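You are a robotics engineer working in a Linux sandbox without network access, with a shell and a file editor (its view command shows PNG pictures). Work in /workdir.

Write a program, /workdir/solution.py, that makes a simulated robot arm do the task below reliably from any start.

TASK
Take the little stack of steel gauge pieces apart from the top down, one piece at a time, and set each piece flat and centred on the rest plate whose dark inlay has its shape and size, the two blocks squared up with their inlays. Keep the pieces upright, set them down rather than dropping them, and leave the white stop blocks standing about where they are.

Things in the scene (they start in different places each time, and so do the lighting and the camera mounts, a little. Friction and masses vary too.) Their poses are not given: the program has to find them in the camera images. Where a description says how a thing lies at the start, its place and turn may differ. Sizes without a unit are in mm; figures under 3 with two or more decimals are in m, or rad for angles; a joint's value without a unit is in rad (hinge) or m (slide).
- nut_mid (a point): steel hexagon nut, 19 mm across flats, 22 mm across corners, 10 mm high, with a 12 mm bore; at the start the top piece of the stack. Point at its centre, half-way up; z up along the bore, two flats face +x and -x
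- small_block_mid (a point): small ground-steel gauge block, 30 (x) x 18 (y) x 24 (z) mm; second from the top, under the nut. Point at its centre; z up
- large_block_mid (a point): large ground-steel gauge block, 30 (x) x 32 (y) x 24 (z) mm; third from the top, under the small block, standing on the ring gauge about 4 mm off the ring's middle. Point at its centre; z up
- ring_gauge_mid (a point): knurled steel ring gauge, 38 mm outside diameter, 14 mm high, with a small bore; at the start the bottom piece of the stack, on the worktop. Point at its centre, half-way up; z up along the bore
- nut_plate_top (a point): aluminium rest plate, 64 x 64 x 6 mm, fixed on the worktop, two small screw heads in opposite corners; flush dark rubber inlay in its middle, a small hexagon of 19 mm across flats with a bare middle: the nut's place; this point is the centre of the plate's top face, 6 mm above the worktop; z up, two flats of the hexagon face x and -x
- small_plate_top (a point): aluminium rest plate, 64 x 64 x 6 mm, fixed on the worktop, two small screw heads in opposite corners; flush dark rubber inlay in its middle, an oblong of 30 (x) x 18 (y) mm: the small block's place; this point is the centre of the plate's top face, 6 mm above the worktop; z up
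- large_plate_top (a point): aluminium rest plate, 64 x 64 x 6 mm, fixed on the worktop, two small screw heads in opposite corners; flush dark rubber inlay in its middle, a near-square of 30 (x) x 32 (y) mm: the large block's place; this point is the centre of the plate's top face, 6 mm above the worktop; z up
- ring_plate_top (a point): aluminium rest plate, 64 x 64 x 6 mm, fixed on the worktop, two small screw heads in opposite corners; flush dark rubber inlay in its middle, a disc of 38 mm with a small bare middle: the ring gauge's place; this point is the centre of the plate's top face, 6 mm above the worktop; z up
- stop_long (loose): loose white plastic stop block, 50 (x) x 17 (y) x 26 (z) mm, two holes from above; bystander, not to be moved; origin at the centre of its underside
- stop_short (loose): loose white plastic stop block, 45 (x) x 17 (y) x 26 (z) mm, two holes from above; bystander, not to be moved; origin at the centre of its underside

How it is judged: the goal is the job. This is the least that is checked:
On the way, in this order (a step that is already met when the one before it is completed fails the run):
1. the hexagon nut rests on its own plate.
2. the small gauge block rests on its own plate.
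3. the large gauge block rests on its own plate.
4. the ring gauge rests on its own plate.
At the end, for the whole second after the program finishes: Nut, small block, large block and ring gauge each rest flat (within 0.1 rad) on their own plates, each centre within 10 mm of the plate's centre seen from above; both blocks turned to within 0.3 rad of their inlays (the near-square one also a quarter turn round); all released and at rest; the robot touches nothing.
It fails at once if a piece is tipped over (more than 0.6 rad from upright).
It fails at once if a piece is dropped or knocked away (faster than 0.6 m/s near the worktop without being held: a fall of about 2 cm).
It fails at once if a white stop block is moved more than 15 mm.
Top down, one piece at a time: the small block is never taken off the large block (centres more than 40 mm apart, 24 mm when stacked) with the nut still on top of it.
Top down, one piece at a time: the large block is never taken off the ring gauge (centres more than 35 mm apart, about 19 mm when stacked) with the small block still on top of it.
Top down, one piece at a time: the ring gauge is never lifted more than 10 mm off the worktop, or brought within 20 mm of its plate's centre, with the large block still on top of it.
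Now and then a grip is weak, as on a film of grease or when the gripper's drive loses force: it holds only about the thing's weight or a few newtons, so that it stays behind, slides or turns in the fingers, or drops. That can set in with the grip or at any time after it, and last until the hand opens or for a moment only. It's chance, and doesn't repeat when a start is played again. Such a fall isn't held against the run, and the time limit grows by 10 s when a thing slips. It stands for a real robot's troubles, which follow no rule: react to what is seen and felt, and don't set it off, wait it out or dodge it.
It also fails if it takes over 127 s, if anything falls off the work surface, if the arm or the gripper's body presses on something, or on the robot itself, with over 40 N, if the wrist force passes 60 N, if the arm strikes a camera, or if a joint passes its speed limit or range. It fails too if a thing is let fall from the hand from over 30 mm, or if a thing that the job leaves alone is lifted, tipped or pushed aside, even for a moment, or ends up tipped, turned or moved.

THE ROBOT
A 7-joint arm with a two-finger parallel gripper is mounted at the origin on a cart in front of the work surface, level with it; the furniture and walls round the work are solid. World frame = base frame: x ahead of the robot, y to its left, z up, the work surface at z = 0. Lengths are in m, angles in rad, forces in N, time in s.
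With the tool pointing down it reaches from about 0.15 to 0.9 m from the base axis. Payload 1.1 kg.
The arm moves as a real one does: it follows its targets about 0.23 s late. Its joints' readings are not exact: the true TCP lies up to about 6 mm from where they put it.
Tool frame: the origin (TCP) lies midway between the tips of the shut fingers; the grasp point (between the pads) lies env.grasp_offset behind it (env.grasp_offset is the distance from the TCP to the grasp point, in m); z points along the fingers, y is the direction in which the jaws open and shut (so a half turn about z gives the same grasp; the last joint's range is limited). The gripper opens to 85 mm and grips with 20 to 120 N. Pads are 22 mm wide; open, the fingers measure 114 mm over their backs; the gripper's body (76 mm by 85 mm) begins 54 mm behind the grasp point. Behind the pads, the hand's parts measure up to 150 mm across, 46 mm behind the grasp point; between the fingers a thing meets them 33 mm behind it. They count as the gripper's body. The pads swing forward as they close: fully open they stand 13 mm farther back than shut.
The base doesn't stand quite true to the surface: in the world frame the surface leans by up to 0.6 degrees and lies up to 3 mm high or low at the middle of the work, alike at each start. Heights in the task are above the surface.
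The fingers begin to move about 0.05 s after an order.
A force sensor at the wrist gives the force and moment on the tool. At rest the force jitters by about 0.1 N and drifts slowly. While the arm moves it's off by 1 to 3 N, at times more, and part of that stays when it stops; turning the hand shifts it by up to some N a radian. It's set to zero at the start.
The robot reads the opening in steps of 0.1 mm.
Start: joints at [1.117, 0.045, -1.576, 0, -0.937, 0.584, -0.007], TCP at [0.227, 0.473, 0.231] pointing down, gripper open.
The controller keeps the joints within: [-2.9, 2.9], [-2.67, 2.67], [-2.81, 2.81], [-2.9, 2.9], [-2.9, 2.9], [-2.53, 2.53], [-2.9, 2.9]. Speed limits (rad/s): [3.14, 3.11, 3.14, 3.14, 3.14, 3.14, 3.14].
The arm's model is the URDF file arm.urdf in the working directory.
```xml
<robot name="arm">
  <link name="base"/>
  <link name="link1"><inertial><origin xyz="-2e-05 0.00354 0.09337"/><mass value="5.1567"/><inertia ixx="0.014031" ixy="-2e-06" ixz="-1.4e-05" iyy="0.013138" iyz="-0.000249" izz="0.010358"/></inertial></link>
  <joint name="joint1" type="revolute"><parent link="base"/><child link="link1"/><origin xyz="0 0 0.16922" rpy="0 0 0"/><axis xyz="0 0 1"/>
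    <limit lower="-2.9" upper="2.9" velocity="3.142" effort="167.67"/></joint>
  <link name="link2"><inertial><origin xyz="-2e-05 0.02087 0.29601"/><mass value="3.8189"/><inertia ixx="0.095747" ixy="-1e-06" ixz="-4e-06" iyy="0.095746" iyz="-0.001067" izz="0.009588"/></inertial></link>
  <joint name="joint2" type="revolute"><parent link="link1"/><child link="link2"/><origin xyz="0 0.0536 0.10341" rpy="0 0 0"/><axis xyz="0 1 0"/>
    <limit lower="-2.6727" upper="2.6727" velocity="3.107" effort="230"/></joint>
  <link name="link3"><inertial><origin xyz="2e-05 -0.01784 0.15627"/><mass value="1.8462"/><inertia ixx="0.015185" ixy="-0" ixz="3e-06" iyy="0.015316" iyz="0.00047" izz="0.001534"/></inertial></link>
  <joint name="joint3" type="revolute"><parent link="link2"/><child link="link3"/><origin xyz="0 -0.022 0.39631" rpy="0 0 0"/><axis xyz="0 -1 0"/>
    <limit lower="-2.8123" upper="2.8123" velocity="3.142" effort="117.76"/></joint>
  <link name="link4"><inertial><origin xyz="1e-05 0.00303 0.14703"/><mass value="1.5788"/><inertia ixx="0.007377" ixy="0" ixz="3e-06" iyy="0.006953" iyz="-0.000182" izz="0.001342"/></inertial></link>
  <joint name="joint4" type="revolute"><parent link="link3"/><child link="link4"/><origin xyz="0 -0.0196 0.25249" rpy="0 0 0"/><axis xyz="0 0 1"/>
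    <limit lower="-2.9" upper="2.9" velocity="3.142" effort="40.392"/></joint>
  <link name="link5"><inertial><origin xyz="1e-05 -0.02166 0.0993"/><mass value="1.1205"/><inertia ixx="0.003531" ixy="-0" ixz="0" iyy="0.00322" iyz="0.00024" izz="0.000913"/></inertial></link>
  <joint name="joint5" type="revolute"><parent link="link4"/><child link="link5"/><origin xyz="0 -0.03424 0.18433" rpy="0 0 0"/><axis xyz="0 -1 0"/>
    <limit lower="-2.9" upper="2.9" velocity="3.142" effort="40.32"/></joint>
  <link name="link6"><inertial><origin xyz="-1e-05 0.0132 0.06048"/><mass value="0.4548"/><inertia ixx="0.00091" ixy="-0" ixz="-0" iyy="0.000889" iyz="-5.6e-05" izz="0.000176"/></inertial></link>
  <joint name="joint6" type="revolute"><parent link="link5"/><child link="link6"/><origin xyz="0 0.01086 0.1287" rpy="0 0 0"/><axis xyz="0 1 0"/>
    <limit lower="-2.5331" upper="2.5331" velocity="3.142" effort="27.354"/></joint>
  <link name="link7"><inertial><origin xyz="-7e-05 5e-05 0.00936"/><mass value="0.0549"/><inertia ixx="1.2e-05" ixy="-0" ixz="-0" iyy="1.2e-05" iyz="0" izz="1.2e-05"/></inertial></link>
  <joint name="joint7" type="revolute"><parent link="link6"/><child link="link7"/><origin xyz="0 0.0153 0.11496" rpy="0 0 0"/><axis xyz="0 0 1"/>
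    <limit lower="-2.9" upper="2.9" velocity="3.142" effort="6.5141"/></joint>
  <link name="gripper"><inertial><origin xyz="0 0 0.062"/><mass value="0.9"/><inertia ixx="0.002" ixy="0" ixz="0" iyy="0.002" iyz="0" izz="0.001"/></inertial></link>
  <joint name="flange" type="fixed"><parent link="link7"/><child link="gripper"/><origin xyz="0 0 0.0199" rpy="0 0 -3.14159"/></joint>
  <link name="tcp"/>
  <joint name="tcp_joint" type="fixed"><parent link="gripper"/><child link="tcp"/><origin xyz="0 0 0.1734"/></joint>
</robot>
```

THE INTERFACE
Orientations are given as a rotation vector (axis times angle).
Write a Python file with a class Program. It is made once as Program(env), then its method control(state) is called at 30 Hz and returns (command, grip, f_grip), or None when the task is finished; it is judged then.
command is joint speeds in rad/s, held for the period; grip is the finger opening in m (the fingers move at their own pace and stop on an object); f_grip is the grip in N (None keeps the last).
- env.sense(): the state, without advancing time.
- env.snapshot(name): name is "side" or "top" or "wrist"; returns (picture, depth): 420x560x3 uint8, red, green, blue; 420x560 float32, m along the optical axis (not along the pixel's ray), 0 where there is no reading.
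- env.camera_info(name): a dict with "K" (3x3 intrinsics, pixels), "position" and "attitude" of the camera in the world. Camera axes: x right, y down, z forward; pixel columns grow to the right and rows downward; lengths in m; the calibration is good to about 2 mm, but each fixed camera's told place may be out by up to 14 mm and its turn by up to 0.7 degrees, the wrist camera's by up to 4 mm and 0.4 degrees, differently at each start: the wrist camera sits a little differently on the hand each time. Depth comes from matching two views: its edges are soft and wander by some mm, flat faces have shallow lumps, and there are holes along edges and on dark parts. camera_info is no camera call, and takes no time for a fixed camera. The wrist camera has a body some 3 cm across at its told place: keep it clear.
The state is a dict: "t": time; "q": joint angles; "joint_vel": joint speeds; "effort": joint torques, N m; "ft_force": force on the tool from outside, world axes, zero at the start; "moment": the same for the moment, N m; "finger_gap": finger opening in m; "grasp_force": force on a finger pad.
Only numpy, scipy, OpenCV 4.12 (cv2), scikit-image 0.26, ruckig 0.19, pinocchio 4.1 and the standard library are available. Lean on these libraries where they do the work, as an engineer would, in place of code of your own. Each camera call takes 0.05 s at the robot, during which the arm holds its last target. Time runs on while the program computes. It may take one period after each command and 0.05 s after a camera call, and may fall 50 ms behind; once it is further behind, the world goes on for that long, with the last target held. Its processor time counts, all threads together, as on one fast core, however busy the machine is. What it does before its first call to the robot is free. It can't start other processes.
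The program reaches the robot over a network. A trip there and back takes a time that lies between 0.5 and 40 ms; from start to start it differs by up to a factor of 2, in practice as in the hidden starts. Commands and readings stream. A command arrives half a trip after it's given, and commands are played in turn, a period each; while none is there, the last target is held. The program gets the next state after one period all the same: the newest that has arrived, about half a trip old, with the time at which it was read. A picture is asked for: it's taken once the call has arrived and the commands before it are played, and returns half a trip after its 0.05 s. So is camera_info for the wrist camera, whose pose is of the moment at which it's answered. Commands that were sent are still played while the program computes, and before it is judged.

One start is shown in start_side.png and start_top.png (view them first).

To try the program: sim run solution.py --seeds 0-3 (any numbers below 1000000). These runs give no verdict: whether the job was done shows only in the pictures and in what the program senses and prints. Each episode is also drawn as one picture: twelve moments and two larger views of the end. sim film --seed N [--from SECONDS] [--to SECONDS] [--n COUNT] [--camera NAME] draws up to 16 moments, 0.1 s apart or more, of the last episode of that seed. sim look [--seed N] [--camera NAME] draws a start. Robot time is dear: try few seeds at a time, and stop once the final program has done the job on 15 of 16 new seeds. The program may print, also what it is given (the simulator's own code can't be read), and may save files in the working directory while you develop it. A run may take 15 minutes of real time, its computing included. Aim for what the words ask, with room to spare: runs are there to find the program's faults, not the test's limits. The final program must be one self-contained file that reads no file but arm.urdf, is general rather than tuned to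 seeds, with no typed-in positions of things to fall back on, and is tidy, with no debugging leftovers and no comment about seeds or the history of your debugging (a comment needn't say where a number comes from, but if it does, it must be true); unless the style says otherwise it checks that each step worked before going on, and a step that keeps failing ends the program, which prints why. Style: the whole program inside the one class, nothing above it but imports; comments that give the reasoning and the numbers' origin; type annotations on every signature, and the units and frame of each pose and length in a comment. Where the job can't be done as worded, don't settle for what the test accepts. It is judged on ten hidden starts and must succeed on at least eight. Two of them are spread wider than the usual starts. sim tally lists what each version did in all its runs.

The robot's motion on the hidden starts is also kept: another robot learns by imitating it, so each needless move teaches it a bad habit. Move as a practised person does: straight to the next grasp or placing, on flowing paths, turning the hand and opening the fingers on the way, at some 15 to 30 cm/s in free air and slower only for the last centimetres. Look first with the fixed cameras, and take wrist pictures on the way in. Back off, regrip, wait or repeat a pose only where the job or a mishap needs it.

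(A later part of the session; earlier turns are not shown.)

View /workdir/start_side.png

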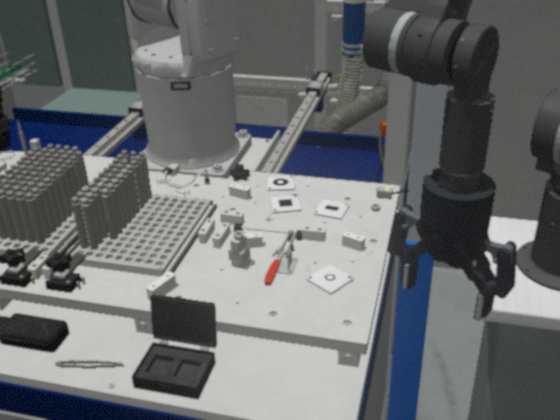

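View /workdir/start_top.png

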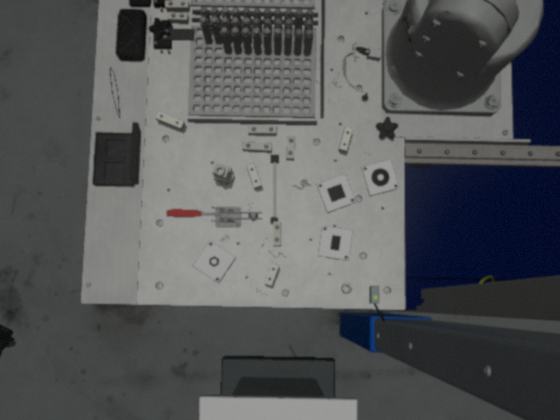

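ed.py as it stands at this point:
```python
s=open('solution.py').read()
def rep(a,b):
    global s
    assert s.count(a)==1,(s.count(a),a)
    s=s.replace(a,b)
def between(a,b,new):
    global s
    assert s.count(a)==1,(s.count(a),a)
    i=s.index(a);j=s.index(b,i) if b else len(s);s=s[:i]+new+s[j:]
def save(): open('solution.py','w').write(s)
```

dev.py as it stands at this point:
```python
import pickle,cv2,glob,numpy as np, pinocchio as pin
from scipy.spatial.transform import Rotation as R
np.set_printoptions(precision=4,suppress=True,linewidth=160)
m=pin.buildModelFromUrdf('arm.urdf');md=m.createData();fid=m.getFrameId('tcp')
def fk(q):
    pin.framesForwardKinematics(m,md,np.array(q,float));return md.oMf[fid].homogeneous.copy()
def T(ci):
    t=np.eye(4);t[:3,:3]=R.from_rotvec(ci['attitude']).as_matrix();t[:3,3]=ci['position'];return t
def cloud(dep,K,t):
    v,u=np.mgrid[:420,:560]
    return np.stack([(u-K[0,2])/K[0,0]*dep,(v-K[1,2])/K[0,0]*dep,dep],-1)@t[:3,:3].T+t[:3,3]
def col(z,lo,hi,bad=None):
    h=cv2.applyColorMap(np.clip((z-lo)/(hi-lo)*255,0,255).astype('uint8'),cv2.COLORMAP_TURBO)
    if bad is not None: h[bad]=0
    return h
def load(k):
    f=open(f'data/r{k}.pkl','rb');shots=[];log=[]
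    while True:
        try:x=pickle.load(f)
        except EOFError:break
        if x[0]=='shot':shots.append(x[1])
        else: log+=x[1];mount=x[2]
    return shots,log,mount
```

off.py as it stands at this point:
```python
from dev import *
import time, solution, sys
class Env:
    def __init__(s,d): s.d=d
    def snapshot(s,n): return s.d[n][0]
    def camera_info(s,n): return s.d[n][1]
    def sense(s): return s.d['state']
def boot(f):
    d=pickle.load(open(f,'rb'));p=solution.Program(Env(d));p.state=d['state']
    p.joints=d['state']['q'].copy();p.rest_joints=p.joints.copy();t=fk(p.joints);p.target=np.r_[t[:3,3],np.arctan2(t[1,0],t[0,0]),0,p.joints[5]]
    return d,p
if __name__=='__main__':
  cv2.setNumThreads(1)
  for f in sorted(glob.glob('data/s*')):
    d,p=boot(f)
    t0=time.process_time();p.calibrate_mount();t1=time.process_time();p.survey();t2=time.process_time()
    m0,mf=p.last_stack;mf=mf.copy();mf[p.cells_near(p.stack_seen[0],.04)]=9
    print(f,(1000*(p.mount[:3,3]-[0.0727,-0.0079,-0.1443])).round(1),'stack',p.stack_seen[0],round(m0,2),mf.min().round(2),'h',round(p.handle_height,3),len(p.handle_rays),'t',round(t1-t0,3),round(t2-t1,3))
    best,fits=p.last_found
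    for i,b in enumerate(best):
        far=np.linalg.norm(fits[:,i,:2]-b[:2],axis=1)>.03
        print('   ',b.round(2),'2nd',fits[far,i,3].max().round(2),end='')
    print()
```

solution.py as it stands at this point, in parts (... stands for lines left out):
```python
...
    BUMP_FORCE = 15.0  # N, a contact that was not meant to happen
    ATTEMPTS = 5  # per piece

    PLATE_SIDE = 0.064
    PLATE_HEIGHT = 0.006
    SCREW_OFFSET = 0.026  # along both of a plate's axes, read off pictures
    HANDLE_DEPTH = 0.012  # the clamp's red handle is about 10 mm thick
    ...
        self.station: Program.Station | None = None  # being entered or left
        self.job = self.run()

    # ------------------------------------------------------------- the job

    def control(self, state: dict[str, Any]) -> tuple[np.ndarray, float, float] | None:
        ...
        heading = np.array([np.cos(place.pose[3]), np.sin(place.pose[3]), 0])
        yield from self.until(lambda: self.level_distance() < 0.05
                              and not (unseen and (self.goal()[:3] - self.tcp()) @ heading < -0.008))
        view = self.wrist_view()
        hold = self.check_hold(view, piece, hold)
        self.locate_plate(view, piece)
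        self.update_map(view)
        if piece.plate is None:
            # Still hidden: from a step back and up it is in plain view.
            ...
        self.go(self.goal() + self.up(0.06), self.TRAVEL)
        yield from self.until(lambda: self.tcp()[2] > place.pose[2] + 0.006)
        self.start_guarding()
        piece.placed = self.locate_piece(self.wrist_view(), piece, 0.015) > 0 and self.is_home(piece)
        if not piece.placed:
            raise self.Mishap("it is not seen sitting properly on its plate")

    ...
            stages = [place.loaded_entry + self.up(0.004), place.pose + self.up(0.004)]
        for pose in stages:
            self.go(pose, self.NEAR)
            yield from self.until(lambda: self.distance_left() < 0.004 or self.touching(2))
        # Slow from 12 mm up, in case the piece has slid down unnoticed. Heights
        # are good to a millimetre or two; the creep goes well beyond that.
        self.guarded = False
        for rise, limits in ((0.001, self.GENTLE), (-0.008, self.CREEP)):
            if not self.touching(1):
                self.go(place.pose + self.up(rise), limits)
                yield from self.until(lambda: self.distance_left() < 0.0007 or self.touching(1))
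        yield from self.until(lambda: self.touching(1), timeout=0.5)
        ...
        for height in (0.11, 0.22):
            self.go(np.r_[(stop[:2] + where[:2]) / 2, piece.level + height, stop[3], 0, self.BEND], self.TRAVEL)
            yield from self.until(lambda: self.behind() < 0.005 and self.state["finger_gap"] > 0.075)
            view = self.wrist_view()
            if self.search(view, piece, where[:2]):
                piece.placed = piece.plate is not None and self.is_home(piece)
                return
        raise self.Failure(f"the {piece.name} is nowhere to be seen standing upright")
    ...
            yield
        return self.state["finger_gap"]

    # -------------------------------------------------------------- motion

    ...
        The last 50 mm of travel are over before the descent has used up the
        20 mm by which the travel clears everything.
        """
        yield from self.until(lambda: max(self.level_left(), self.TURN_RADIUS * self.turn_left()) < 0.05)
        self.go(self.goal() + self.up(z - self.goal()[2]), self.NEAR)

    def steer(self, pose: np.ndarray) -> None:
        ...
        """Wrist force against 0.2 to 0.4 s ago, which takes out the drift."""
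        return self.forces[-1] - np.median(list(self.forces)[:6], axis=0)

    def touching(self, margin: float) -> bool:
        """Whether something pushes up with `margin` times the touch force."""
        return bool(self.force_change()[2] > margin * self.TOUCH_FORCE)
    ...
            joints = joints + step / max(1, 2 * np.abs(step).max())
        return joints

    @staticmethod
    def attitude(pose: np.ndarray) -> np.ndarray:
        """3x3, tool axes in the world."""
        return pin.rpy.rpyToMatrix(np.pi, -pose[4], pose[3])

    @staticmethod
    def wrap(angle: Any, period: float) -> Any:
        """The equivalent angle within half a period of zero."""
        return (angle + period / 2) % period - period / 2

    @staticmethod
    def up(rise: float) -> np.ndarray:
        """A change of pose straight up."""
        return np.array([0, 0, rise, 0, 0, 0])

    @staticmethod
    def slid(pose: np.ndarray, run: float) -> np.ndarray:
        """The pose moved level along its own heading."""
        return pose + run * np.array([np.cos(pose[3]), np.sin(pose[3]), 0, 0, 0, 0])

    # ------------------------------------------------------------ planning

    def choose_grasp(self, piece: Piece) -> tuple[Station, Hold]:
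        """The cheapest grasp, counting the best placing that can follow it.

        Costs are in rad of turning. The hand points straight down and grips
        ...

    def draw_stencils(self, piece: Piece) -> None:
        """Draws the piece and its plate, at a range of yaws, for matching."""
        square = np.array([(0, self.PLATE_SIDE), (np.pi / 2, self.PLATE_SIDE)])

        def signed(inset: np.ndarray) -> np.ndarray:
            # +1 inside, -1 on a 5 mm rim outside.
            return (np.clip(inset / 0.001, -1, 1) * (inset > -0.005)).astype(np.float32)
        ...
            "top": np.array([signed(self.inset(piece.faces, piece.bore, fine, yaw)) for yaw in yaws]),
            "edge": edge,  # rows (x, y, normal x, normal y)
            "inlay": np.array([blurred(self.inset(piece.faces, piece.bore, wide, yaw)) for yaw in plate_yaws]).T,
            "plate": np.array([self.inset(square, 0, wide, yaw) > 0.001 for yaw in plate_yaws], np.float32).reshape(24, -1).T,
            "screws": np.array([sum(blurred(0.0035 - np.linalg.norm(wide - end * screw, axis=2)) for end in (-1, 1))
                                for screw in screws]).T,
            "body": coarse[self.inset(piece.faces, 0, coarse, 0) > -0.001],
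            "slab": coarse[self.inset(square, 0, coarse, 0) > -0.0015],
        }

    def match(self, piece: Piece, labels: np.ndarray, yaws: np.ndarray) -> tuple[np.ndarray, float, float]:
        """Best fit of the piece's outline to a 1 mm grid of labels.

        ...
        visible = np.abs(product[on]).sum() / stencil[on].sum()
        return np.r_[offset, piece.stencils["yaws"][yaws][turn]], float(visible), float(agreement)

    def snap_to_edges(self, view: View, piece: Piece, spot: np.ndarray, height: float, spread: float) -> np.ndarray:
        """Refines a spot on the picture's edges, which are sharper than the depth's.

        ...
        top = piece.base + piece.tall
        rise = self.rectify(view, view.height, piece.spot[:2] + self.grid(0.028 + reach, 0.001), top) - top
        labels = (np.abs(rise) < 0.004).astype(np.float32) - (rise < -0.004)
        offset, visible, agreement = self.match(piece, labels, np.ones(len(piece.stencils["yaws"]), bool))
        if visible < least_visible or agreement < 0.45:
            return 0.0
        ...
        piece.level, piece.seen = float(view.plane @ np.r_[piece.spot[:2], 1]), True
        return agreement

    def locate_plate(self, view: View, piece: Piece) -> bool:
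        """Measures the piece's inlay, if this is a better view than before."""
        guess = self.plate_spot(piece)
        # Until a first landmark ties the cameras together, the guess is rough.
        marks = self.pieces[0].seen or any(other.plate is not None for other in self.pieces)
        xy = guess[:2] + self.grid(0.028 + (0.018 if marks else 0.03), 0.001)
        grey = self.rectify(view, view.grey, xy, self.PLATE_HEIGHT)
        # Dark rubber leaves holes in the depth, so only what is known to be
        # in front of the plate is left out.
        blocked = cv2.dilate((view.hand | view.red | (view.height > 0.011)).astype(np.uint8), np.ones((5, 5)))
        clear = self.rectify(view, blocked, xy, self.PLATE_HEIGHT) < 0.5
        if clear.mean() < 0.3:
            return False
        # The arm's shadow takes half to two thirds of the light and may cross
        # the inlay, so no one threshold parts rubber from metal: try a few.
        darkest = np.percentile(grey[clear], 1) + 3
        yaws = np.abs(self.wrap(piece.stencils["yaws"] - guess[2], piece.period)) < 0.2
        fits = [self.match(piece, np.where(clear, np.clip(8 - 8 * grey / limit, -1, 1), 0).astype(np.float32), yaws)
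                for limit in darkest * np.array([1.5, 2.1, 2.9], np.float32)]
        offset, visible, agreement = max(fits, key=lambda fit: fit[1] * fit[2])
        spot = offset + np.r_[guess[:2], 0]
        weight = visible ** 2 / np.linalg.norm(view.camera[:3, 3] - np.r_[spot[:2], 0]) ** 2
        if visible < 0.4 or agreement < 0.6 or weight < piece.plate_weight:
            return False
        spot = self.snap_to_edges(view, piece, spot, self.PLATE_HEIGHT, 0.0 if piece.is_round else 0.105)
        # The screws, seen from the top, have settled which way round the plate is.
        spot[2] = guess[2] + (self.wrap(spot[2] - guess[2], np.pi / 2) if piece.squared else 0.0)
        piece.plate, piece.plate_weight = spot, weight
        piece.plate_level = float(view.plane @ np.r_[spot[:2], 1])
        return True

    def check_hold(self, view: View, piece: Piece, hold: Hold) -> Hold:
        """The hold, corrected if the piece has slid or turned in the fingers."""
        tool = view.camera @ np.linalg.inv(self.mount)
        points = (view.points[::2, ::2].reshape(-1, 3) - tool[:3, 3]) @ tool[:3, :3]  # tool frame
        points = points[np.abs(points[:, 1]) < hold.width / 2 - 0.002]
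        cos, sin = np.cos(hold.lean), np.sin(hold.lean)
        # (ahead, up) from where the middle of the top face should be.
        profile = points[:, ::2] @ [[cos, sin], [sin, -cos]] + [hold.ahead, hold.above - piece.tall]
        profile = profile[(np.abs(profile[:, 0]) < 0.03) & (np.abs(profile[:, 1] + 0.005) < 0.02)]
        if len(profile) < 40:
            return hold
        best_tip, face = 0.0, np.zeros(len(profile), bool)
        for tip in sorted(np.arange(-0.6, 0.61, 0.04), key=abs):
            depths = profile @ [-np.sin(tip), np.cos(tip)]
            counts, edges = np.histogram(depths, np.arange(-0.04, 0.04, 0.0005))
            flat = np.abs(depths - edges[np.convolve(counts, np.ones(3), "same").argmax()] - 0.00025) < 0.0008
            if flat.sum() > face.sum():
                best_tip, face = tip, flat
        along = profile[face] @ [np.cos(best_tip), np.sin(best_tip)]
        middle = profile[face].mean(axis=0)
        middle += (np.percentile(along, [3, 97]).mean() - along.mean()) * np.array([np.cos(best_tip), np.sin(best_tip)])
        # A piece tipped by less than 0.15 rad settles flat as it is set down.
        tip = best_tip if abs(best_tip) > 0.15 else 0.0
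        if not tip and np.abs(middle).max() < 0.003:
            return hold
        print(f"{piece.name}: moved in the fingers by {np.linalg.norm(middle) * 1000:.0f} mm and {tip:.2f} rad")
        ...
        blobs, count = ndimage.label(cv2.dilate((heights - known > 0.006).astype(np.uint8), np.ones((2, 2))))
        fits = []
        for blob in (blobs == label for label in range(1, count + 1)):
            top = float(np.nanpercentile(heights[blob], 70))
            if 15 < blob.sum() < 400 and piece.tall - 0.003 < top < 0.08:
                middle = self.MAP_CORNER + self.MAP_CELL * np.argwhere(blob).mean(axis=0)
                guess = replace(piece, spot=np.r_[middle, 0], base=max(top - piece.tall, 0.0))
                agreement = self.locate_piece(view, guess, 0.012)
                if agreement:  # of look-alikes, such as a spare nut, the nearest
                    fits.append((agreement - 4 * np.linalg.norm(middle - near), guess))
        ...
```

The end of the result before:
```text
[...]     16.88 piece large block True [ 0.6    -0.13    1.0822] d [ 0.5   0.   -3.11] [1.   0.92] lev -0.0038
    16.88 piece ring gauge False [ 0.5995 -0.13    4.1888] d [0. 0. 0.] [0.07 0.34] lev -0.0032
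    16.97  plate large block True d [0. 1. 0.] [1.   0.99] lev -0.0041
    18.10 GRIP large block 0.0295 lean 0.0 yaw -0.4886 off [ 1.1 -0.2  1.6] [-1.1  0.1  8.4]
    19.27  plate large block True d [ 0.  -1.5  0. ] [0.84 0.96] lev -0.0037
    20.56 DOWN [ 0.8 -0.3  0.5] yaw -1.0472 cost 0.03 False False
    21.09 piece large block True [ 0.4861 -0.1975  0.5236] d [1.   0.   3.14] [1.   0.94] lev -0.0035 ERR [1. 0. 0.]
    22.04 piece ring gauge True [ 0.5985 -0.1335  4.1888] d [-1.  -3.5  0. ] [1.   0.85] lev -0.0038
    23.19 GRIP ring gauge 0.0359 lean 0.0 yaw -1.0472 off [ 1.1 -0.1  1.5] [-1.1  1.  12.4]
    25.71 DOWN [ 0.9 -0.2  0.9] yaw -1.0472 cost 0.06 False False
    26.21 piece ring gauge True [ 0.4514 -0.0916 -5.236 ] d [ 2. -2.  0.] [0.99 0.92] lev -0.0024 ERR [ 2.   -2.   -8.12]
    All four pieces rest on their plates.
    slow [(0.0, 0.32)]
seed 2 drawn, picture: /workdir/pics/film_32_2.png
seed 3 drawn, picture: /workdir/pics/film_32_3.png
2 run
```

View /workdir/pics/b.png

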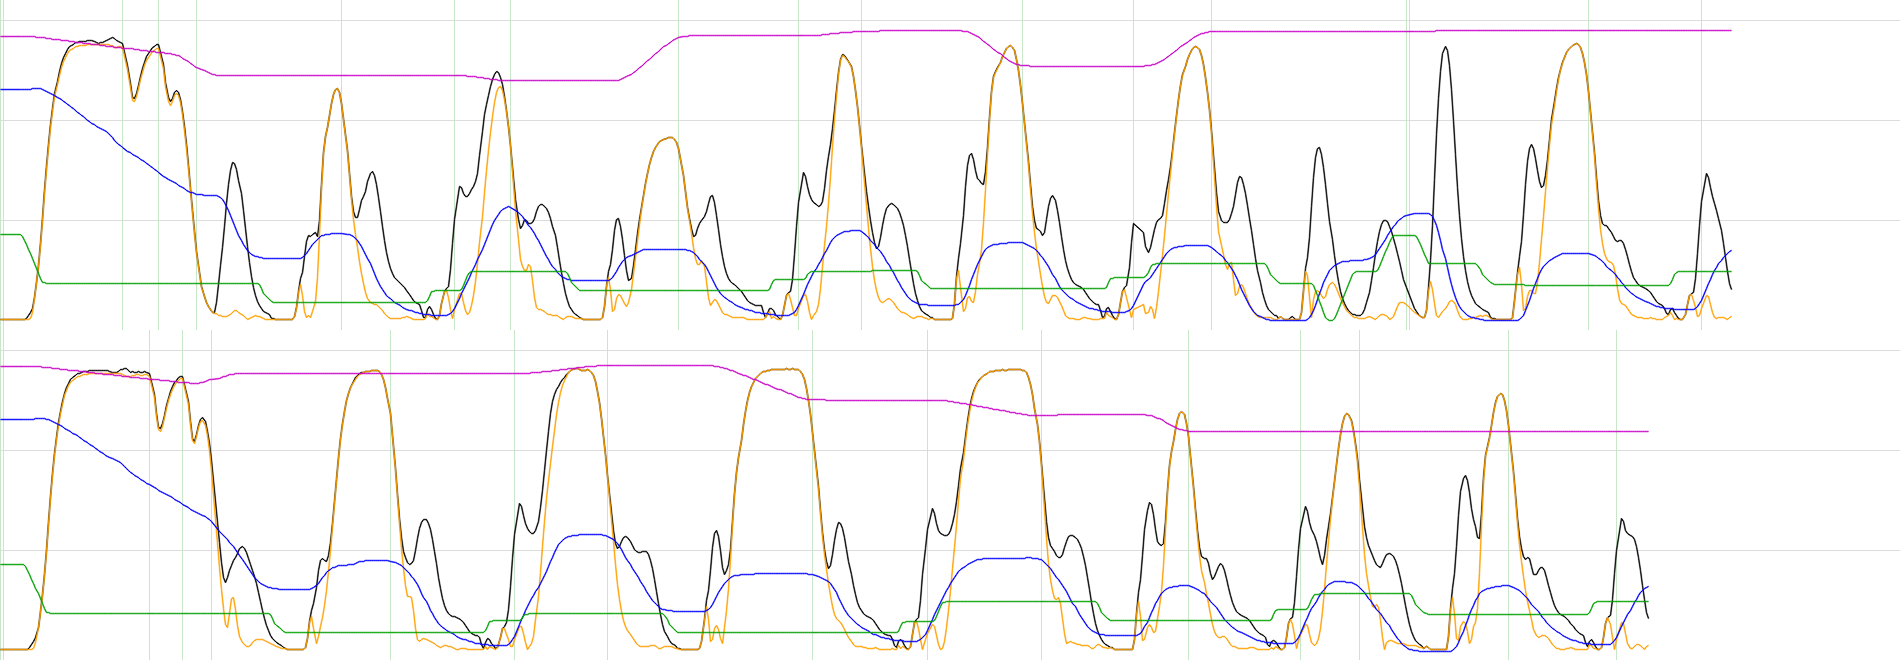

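```bash
cd /workdir; python - <<'E'
from ed import *
import ed
rep("""        yield from self.until(lambda: max(self.level_left(), self.TURN_RADIUS * self.turn_left()) < 0.05)
""","""        # Down among other things, a long turn has to be nearly over as well.
        yield from self.until(lambda: self.level_left() < 0.05 and (z > 0.07 or self.turn_left() < 0.3))
""")
ed.s=ed.s.replace("self.touching(1)","self.touching()").replace("self.touching(2)","self.touching()")
between("    def touching(","    # ------------------------------------------",'''    def touching(self) -> bool:
        """Whether something pushes up; above the expected height it takes twice the force."""
        early = self.tcp()[2] > self.station.pose[2] + 0.004
        return bool(self.force_change()[2] > self.TOUCH_FORCE * (1 + early))

''')
rep("""        piece.placed = self.locate_piece(self.wrist_view(), piece, 0.015) > 0 and self.is_home(piece)
""","""        view = self.wrist_view()
        # Under the handle it may be out of sight; then the touch has to do.
        piece.placed = self.is_hidden(view, piece) or (self.locate_piece(view, piece, 0.015) > 0 and self.is_home(piece))
""")
rep("""    def locate_plate(""",'''    def is_hidden(self, view: View, piece: Piece) -> bool:
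        """Whether the handle covers too much of the piece's top to measure it."""
        top = self.lay_out(piece.stencils["body"], piece.spot, piece.base + piece.tall)
        covered = cv2.dilate(view.red.astype(np.uint8), np.ones((7, 7)))
        return bool(np.mean(self.rectify(view, covered, top[None, :, :2], top[0, 2]) > 0.5) > 0.3)

    def locate_plate(''')
between("    def locate_plate(","    def check_hold",'''    def locate_plate(self, view: View, piece: Piece) -> bool:
        """Measures the piece's plate, if this is a better view of it than before."""
        guess = self.plate_spot(piece)
        # Until a first landmark ties the cameras together, the guess is rough.
        tied = self.pieces[0].seen or any(other.plate is not None for other in self.pieces)
        reach = 0.018 if tied else 0.03
        spot, trust = self.fit_inlay(view, piece, guess, reach) or self.fit_rim(view, guess, reach) or (guess, 0.0)
        weight = trust / np.sum((view.camera[:3, 3] - np.r_[spot[:2], 0]) ** 2)
        if weight <= piece.plate_weight:
            return False
        piece.plate, piece.plate_weight = spot, weight
        piece.plate_level = float(view.plane @ np.r_[spot[:2], 1])
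        return True

    def fit_inlay(self, view: View, piece: Piece, guess: np.ndarray, reach: float) -> tuple[np.ndarray, float] | None:
        """The dark inlay's spot within `reach` of `guess`, and the trust in it."""
        xy = guess[:2] + self.grid(0.028 + reach, 0.001)
        # Dark rubber leaves holes in the depth, so only what is known to be
        # in front of the plate is left out.
        blocked = cv2.dilate((view.hand | view.red | (view.height > 0.011)).astype(np.uint8), np.ones((5, 5)))
        clear = self.rectify(view, blocked, xy, self.PLATE_HEIGHT) < 0.5
        if clear.mean() < 0.3:
            return None
        # The arm's shadow takes half to two thirds of the light and may cross
        # the inlay, so no one threshold parts rubber from metal: try a few.
        grey = self.rectify(view, view.grey, xy, self.PLATE_HEIGHT)
        darkest = np.percentile(grey[clear], 1) + 3
        yaws = piece.stencils["yaws"]
        near = np.abs(self.wrap(yaws - guess[2], piece.period)) < 0.2
        fits = [self.match(np.where(clear, np.clip(8 - 8 * grey / limit, -1, 1), 0), piece.stencils["top"][near], yaws[near])
                for limit in darkest * np.array([1.5, 2.1, 2.9])]
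        offset, visible, agreement = max(fits, key=lambda fit: fit[1] * fit[2])
        if visible < 0.45 or agreement < 0.7:
            return None
        spot = offset + np.r_[guess[:2], 0]
        spot = self.snap_to_edges(view, piece, spot, self.PLATE_HEIGHT, 0.0 if piece.is_round else 0.105)
        # The screws, seen from the top, have settled which way round the plate is.
        spot[2] = guess[2] + (self.wrap(spot[2] - guess[2], np.pi / 2) if piece.squared else 0.0)
        return spot, visible ** 2

    def fit_rim(self, view: View, guess: np.ndarray, reach: float) -> tuple[np.ndarray, float] | None:
        """The same from the plate's 6 mm step, for when its inlay is hidden."""
        height = self.rectify(view, view.height, guess[:2] + self.grid(0.052 + reach, 0.001), self.PLATE_HEIGHT)
        labels = np.where(height < 0.010, np.clip((height - self.PLATE_HEIGHT / 2) / 0.001, -1, 1), 0)
        if np.mean(labels != 0) < 0.3:
            return None
        inset = self.inset(self.PLATE_FACES, 0, self.grid(0.052, 0.001), guess[2])
        stencil = (np.sign(inset) * (np.abs(inset) < 0.006)).astype(np.float32)
        offset, visible, agreement = self.match(labels, stencil[None], guess[2:])
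        # Over half of the rim has sides in both directions.
        if visible < 0.55 or agreement < 0.6:
            return None
        return offset + np.r_[guess[:2], 0], 0.2 * visible ** 2

''')
between("    def match(self","    def snap_to_edges",'''    @staticmethod
    def match(labels: np.ndarray, stencils: np.ndarray, yaws: np.ndarray) -> tuple[np.ndarray, float, float]:
        """Best fit of a shape, drawn at `yaws`, to a 1 mm grid of labels.

        Labels are +1 on the shape, -1 off it and 0 where hidden. Returns the
        spot from the grid's middle, the share of the shape that is in view,
        and how well that share agrees (-1 to 1).
        """
        labels = labels.astype(np.float32)
        scores = np.array([cv2.matchTemplate(labels, stencil, cv2.TM_CCORR) for stencil in stencils])
        turn, row, column = np.unravel_index(scores.argmax(), scores.shape)
        stencil = stencils[turn]
        product = labels[row:row + len(stencil), column:column + len(stencil)] * stencil
        on = stencil > 0
        agreement = min(product[part].sum() / max(np.abs(product[part]).sum(), 1) for part in (on, ~on))
        offset = 0.001 * (np.array([row, column]) - (scores.shape[1] - 1) / 2)
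        visible = np.abs(product[on]).sum() / stencil[on].sum()
        return np.r_[offset, yaws[turn]], float(visible), float(agreement)

''')
rep("""self.match(piece, labels, np.ones(len(piece.stencils["yaws"]), bool))""","""self.match(labels, piece.stencils["top"], piece.stencils["yaws"])""")
rep("        square = np.array([(0, self.PLATE_SIDE), (np.pi / 2, self.PLATE_SIDE)])\n\n","")
ed.s=ed.s.replace("self.inset(square,","self.inset(self.PLATE_FACES,")
rep("    PLATE_SIDE = 0.064\n","    PLATE_FACES = np.array([(0, 0.064), (np.pi / 2, 0.064)])  # as Piece.faces\n")
rep("""            top = float(np.nanpercentile(heights[blob], 70))
""","""            top = float(np.nanpercentile(heights[blob], 80))
""")
rep("""                guess = replace(piece, spot=np.r_[middle, 0], base=max(top - piece.tall, 0.0))
""","""                base = min(supports, key=lambda support: abs(top - piece.tall - support))
                if abs(top - piece.tall - base) > 0.004:
                    base = top - piece.tall  # on something else, such as a stop block
                guess = replace(piece, spot=np.r_[middle, 0], base=base)
""")
rep("""        fits = []
""","""        supports = [0.0, self.PLATE_HEIGHT] + [other.base + other.tall for other in self.pieces if other is not piece]
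        fits = []
""")
save()
E
cat > t1.py <<'E'
from dev import *
import solution,time
cv2.setNumThreads(1)
for k in (34758,36188,35862,35797,36432):
    shots,log,mount=load(k);p=solution.Program(None);p.mount=mount
    ref={}
    for s in shots:
        for n,spot,top,r,old in s.get('loc',[]):
            if top==.006: ref[n]=spot
    for s in shots:
        if 'cam' not in s: continue
        v=p.make_view(*s['pic'],s['K'],s['cam'],(.004,.003,.002));p.held_width=s['held'];p.hide_hand(v,s['b']['finger_gap'])
        for pc in p.pieces:
            if pc.name in ref:
                g=ref[pc.name]+[.004,-.003,.05];t0=time.process_time();r=p.fit_rim(v,g,.018);t1=time.process_time();i=p.fit_inlay(v,pc,g,.018);t2=time.process_time()
                if r or i: print(k,pc.name[:5],*[((x[0]-ref[pc.name])[:2]*1e3).round(1) if x else '-' for x in (r,i)],round((t1-t0)*1e3),round((t2-t1)*1e3),end=' | ')
    print()
    F=np.array([l[0]['ft_force'] for l in log]);gap=np.array([l[0]['finger_gap'] for l in log]);op=np.array([l[2] for l in log])
    z=np.array([fk(l[0]['q'])[2,3] for l in log])
    d=np.array([F[i]-np.median(F[max(i-11,0):max(i-5,1)],0) for i in range(len(F))])
    m=(op==0)&(np.gradient(z)<-2e-4)&(z>.012)&(z<.05)&(np.roll(op,30)==0)
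    print('descent noise',np.sort(d[m,2])[-4:])
E
python t1.py
```

```bash
cd /workdir; cat > mc.py <<'E'
from off import *
import copy
cv2.setNumThreads(1)
rng=np.random.default_rng(0)
d,p=boot('data/s13.pkl');p.calibrate_mount();p.survey();p.handle_height=.056
H=p.top_camera+p.handle_rays*(p.top_camera[2]-p.handle_height);print(H.min(0),H.max(0));hx=H[:,0].mean();hy=H[:,1].max()
orig=[k.rough_plate.copy() for k in p.pieces];orig[3]=np.array([.41,-.13,0])
for idx in range(4):
    res=[]
    for it in range(40):
        for j,k in enumerate(p.pieces):
            k.rough_plate=orig[j].copy();k.placed=j<idx;k.base=sum(l.tall for l in p.pieces[j+1:])
            k.spot=np.r_[.6,.16,0]
        st=np.r_[[(.44,.21),(.6,.16),(.56,-.05),(.43,-.17),(.66,.19)][it%5],rng.uniform(0,3.14)]
        for j,k in enumerate(p.pieces):
            k.spot=st.copy()
            if j<idx: k.spot=orig[j].copy();k.base=.006
        pc=p.pieces[idx];pc.rough_plate=np.r_[hx+rng.uniform(-.04,.04),hy+rng.uniform(-.04,.025),rng.uniform(-.6,.6)]
        if np.linalg.norm(st[:2]-pc.rough_plate[:2])<.08: continue
        p.target=np.r_[.5,0,.1,rng.uniform(-1,1),0,.1];p.legs=[]
        t0=time.process_time();pick,hold=p.choose_grasp(pc);t1=time.process_time();pl=p.choose_placing(pc,hold,pick.pose[3])
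        # kinematic check of the way pick -> place
        q=p.solve_joints(p.target,np.r_[0,p.rest_joints[1:6],-p.target[3]],30);mx=np.abs(q)*0;err=0;sing=-9;room=9
        for a,b in ((p.target,pick.pose+p.up(.05)),(pick.pose+p.up(.05),pl.loaded_entry+p.up(.07))):
            for u in np.linspace(0,1,60):
                x=a+(b-a)*u;q=p.solve_joints(x,q,2);mx=np.maximum(mx,abs(q));err=max(err,np.linalg.norm(fk(q)[:3,3]-x[:3]));sing=max(sing,q[4]-q[5])
            
        bad=pick.cost+pl.cost>3.5 or mx[6]>2.8 or err>.001 or sing>-.3
        res.append((hold.lean,pl.cost,t1-t0))
        if bad: print(pc.name,((pc.rough_plate-[hx,hy,0])*[1e3,1e3,1]).round(1),'st',st[:2],'lean',hold.lean,'cost',round(pick.cost,1),round(pl.cost,1),'yaw',round(pl.pose[3],1),'q7',mx[6].round(2),'err',round(err,4),'sing',round(sing,2))
    res=np.array(res);print(pc.name,len(res),np.unique(res[:,0],return_counts=True),'tmax',res[:,2].max().round(2),res[:,2].mean().round(2))
E
OMP_NUM_THREADS=1 OPENBLAS_NUM_THREADS=1 python mc.py
```

```text
34758 large [-2.  1.] [-1.  -0.5] 3 11 | 34758 ring  - [ 1.5 -2. ] 2 7 | 34758 large [0. 1.] [0. 0.] 2 11 | 34758 nut [2. 1.] [0. 0.] 3 10 | 34758 small [1. 2.] [-0.5 -0.5] 2 9 | 34758 large [2. 0.] [0.5 1. ] 2 11 | 34758 large - [-1.   0.5] 2 11 | 34758 nut [ 0. -1.] - 3 6 | 34758 small [0. 1.] [0. 0.] 2 9 | 34758 small [1. 1.] [1.5 0. ] 3 9 | 34758 small [2. 1.] - 3 6 | 34758 nut [2. 2.] - 3 6 | 34758 large [ 0. -1.] [-1. -1.] 2 11 | 34758 ring  [ 0. -1.] [0. 0.] 3 6 | 34758 ring  [0. 2.] - 2 4 | 
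descent noise [1.0051 1.3181 1.3346 2.0367]
36188 small [ 1. -1.] [ 1.5 -1. ] 3 9 | 36188 ring  [0. 1.] [-1.  0.] 2 7 | 36188 large [1. 2.] [0.  0.5] 2 11 | 36188 nut [0. 1.] [0. 0.] 2 10 | 36188 nut [1. 1.] - 3 6 | 36188 ring  [1. 1.] [0. 0.] 2 7 | 36188 small [1. 0.] [0. 0.] 3 10 | 36188 large [2. 2.] [0. 1.] 2 11 | 36188 large [1. 0.] [0. 0.] 3 11 | 36188 large [2. 1.] - 2 6 | 36188 large [0. 1.] - 2 6 | 36188 ring  [ 0. -1.] - 2 4 | 
descent noise [0.8062 0.8335 0.8735 0.8914]
35862 ring  - [ 1. -1.] 2 7 | 35862 nut [-1.  4.] [-0.5  1. ] 3 10 | 35862 nut [0. 3.] [-0.5  1. ] 3 10 | 35862 nut [0. 1.] [0. 0.] 2 9 | 35862 small [0. 3.] [0.5 1. ] 2 9 | 35862 nut [0. 1.] - 3 6 | 35862 nut [0. 2.] - 3 6 | 35862 nut [0. 3.] - 3 6 | 35862 small [0. 0.] [0. 0.] 2 9 | 35862 large [-1. -1.] [-0.5 -1. ] 2 11 | 35862 small [0. 0.] - 3 6 | 35862 ring  [ 0. -4.] - 2 4 | 35862 large [1. 0.] [0. 0.] 2 11 | 35862 ring  [1. 0.] [0. 0.] 2 6 | 35862 ring  [0. 0.] - 2 4 | 
descent noise [1.2276 1.2599 1.3385 1.5044]
35797 ring  [0. 1.] [0. 0.] 2 6 | 35797 ring  [ 2. -1.] [ 0.5 -0.5] 2 6 | 35797 small [-1.  1.] [-0.5  0. ] 2 9 | 35797 nut - [0.5 1. ] 3 10 | 35797 small [0. 1.] [0. 0.] 3 9 | 35797 nut [1. 0.] [0. 0.] 2 10 | 35797 small - [-1. -1.] 2 10 | 35797 nut [ 0. -1.] - 2 6 | 35797 nut [2. 2.] - 2 6 | 35797 small [-1.  0.] [-0.5  0. ] 3 10 | 35797 nut [1. 2.] - 2 6 | 35797 small [0. 1.] [-0.5  0. ] 2 9 | 35797 nut [3. 0.] - 3 6 | 35797 small [ 1. -1.] [0. 0.] 3 10 | 35797 small [-1. -1.] - 2 6 | 35797 small [ 0. -1.] - 2 6 | 35797 large [ 2. -1.] [0. 0.] 2 10 | 35797 small [0. 2.] - 2 6 | 35797 small [-1.  2.] - 2 5 | 35797 ring  [0. 1.] [-0.5  0.5] 2 6 | 35797 ring  [0. 0.] - 2 4 | 
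descent noise [0.6337 0.6366 0.6839 1.1906]
36432 nut [-1.  0.] [ 0.  -1.5] 3 10 | 36432 nut [1. 0.] [0. 0.] 3 10 | 36432 large [ 0. -1.] [0. 0.] 3 11 | 36432 nut [1. 0.] - 3 6 | 36432 large [ 0. -1.] [-0.5 -0.5] 2 11 | 36432 nut [-3.  0.] - 3 6 | 36432 large [-1. -3.] [ 0.  -2.5] 2 11 | 36432 nut [0. 1.] - 3 6 | 36432 large [1. 0.] [0. 0.] 3 12 | 
descent noise [1.2254 1.2475 1.2944 1.471 ]
```

```text
[0.5214 0.1737 0.056 ] [0.5358 0.2394 0.056 ]
nut [ 15.1 -14.7  -0.4] st [0.6  0.16] lean -0.45 cost 0.0 10.0 yaw 0.2 q7 0.45 err 0.0 sing -1.28
nut [  5.7 -19.1   0.1] st [ 0.43 -0.17] lean 0.0 cost 0.2 112.7 yaw -1.5 q7 1.88 err 0.0 sing -1.26
nut [ -7.6 -27.1  -0.5] st [ 0.56 -0.05] lean 0.8 cost 0.0 9.9 yaw -0.1 q7 2.11 err 0.0 sing -0.7
nut [ 13.8 -27.    0.5] st [ 0.43 -0.17] lean -0.7 cost 0.0 1.6 yaw -0.1 q7 0.52 err 0.0546 sing -1.28
nut [-6.   0.3  0.6] st [0.44 0.21] lean 0.8 cost 0.0 2.5 yaw -1.0 q7 2.21 err 0.0001 sing -0.25
nut [ -1.6 -24.9   0.4] st [0.44 0.21] lean 0.45 cost 0.0 4.9 yaw 1.5 q7 1.68 err 0.0 sing -0.96
nut [  3.1 -11.2   0.5] st [0.6  0.16] lean 0.45 cost 0.0 7.5 yaw -1.5 q7 2.26 err 0.0 sing -1.14
nut [  9.1 -38.2   0.3] st [ 0.56 -0.05] lean -0.7 cost 0.0 6.8 yaw -0.1 q7 0.96 err 0.056 sing -1.28
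nut [ 6.9 -4.   0.4] st [0.6  0.16] lean -0.45 cost 0.0 6.4 yaw 0.6 q7 0.19 err 0.0 sing -1.28
nut [ 4.2 -1.4  0.4] st [ 0.43 -0.17] lean -0.7 cost 0.0 2.5 yaw 0.9 q7 0.7 err 0.0366 sing -1.28
nut [  0.9 -17.6   0.6] st [0.66 0.19] lean 0.8 cost 0.0 4.2 yaw -1.4 q7 2.3 err 0.0 sing -1.03
nut [  6.3 -27.4   0. ] st [ 0.43 -0.17] lean 0.45 cost 0.0 110.8 yaw -1.4 q7 2.12 err 0.0 sing -0.92
nut 38 (array([-0.7 , -0.45,  0.  ,  0.45,  0.8 ]), array([ 3,  7, 20,  4,  4])) tmax 0.11 0.04
small block [  7.2 -19.2  -0.4] st [0.44 0.21] lean 0.0 cost 0.0 112.2 yaw 1.2 q7 1.06 err 0.0 sing -1.25
small block [ 6.2 -0.9  0.6] st [0.6  0.16] lean 0.8 cost 0.0 7.1 yaw -1.0 q7 2.19 err 0.0 sing -1.12
small block [-11.  -12.9   0. ] st [ 0.43 -0.17] lean 0.45 cost 0.0 10.7 yaw 0.0 q7 2.4 err 0.0 sing -0.74
small block [  5.7 -33.9  -0.1] st [ 0.43 -0.17] lean 0.0 cost 0.2 8.3 yaw 1.4 q7 1.22 err 0.0 sing -1.24
small block [ -5.7 -12.5   0.1] st [0.66 0.19] lean 0.0 cost 0.0 4.9 yaw -1.5 q7 1.92 err 0.0 sing -1.28
small block [-4.9 -1.8 -0.4] st [ 0.43 -0.17] lean -0.7 cost 0.0 5.8 yaw 1.1 q7 0.69 err 0.0007 sing -1.28
small block [ 14.  -16.4  -0.2] st [0.6  0.16] lean -0.45 cost 0.0 110.9 yaw -0.2 q7 0.9 err 0.0 sing -1.28
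small block [  1.  -38.4  -0.4] st [ 0.56 -0.05] lean 0.0 cost 0.0 118.7 yaw 1.2 q7 2.29 err 0.0 sing -1.24
small block [  6.  -14.4   0.6] st [0.44 0.21] lean 0.8 cost 0.0 5.3 yaw -1.0 q7 2.2 err 0.0 sing -0.79
small block [ -1.9 -23.4  -0.5] st [ 0.43 -0.17] lean 0.0 cost 0.2 6.2 yaw 1.1 q7 0.96 err 0.0 sing -1.24
small block [-8.7 -9.7  0.4] st [ 0.43 -0.17] lean 0.0 cost 0.2 110.8 yaw 2.0 q7 1.55 err 0.0 sing -1.23
small block 37 (array([-0.7 , -0.45,  0.  ,  0.45,  0.8 ]), array([ 1,  5, 27,  2,  2])) tmax 0.06 0.03
large block [ 39.3 -22.8   0.4] st [ 0.56 -0.05] lean 0.0 cost 112.7 1.1 yaw 0.4 q7 0.65 err 0.0 sing -1.24
large block [-6.9 -0.1  0.2] st [ 0.56 -0.05] lean 0.0 cost 111.1 2.8 yaw 1.8 q7 1.33 err 0.0 sing -1.25
large block [ 15.7 -27.3   0.6] st [0.66 0.19] lean 0.8 cost 0.0 114.2 yaw -1.0 q7 2.15 err 0.0 sing -0.82
large block [ 5.1 20.9 -0.1] st [ 0.56 -0.05] lean 0.0 cost 109.7 1.2 yaw 1.4 q7 0.99 err 0.0 sing -1.24
large block [  8.5 -27.5  -0.5] st [0.66 0.19] lean 0.45 cost 0.0 111.4 yaw 1.1 q7 1.26 err 0.0 sing -0.88
large block [-17.8 -16.5   0.1] st [ 0.56 -0.05] lean 0.45 cost 113.3 1.7 yaw 0.1 q7 1.58 err 0.0 sing -0.65
large block [11.   3.9  0.1] st [ 0.43 -0.17] lean -0.7 cost 0.8 5.4 yaw 1.6 q7 0.84 err 0.0 sing -1.28
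large block [  7.4 -17.9  -0.2] st [0.66 0.19] lean 0.0 cost 0.0 9.1 yaw -1.8 q7 2.27 err 0.0 sing -1.28
large block [  8.9 -15.1   0.1] st [0.44 0.21] lean 0.0 cost 0.0 6.7 yaw 1.6 q7 1.49 err 0.0 sing -1.2
large block [-19.1 -39.2  -0. ] st [ 0.56 -0.05] lean 0.45 cost 4.4 1.0 yaw -0.0 q7 0.83 err 0.0 sing -0.62
large block [ 12.2 -23.8   0.5] st [0.66 0.19] lean 0.8 cost 0.0 111.3 yaw -1.0 q7 2.17 err 0.0019 sing -0.02
large block [17.4 -8.5  0.6] st [ 0.56 -0.05] lean -0.45 cost 114.4 3.1 yaw 0.6 q7 0.81 err 0.0 sing -1.28
large block [-19.2 -30.1  -0.4] st [ 0.43 -0.17] lean 0.8 cost 0.6 8.4 yaw -0.4 q7 2.42 err 0.0 sing -0.97
large block [-21.5   2.3  -0.3] st [ 0.56 -0.05] lean 0.0 cost 113.8 1.5 yaw -0.3 q7 1.06 err 0.0 sing -1.25
large block [-11.5 -25.5  -0.3] st [0.6  0.16] lean -0.45 cost 0.0 111.3 yaw 1.3 q7 0.86 err 0.0 sing -1.28
large block [-9.1 -0.3  0.2] st [ 0.56 -0.05] lean 0.45 cost 7.5 5.7 yaw -1.4 q7 2.19 err 0.0 sing -0.63
large block [6.6 7.8 0.4] st [ 0.43 -0.17] lean -0.7 cost 0.0 5.7 yaw 1.9 q7 0.94 err 0.0 sing -1.28
large block 37 (array([-0.7 , -0.45,  0.  ,  0.45,  0.8 ]), array([ 2,  5, 21,  5,  4])) tmax 0.08 0.04
ring gauge [14.1  2.7  0.2] st [ 0.56 -0.05] lean 0.0 cost 110.9 1.1 yaw 0.7 q7 0.27 err 0.0 sing -1.21
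ring gauge [ 13.5 -39.6  -0.4] st [ 0.43 -0.17] lean -0.7 cost 0.9 1.8 yaw -0.2 q7 0.53 err 0.0536 sing -1.28
ring gauge [ 15.1 -16.9   0.5] st [ 0.56 -0.05] lean -0.45 cost 110.9 1.1 yaw -0.0 q7 0.51 err 0.0 sing -1.28
ring gauge [-0.5 -9.3  0.4] st [ 0.56 -0.05] lean 0.0 cost 110.9 1.3 yaw -1.4 q7 1.94 err 0.0 sing -1.21
ring gauge [-34.7 -38.2   0.2] st [ 0.56 -0.05] lean 0.0 cost 110.9 0.1 yaw 0.1 q7 0.55 err 0.0 sing -1.21
ring gauge [ 12.  -22.2   0.3] st [0.6  0.16] lean -0.45 cost 0.0 6.8 yaw 0.1 q7 0.38 err 0.0 sing -1.28
ring gauge [-5.7 14.4 -0.6] st [ 0.56 -0.05] lean 0.0 cost 110.9 1.3 yaw 1.8 q7 1.28 err 0.0 sing -1.21
ring gauge [-26.1   9.5   0.4] st [ 0.56 -0.05] lean 0.0 cost 110.9 0.5 yaw -0.6 q7 1.12 err 0.0 sing -1.2
ring gauge [-19.3 -23.9   0.3] st [ 0.56 -0.05] lean 0.45 cost 110.9 0.8 yaw 0.0 q7 0.76 err 0.0 sing -0.6
ring gauge [  7.4 -26.5   0.1] st [ 0.56 -0.05] lean 0.0 cost 111.0 2.2 yaw -1.6 q7 2.08 err 0.0 sing -1.21
ring gauge 36 (array([-0.7 , -0.45,  0.  ,  0.45]), array([ 1,  3, 29,  3])) tmax 0.22 0.06
```

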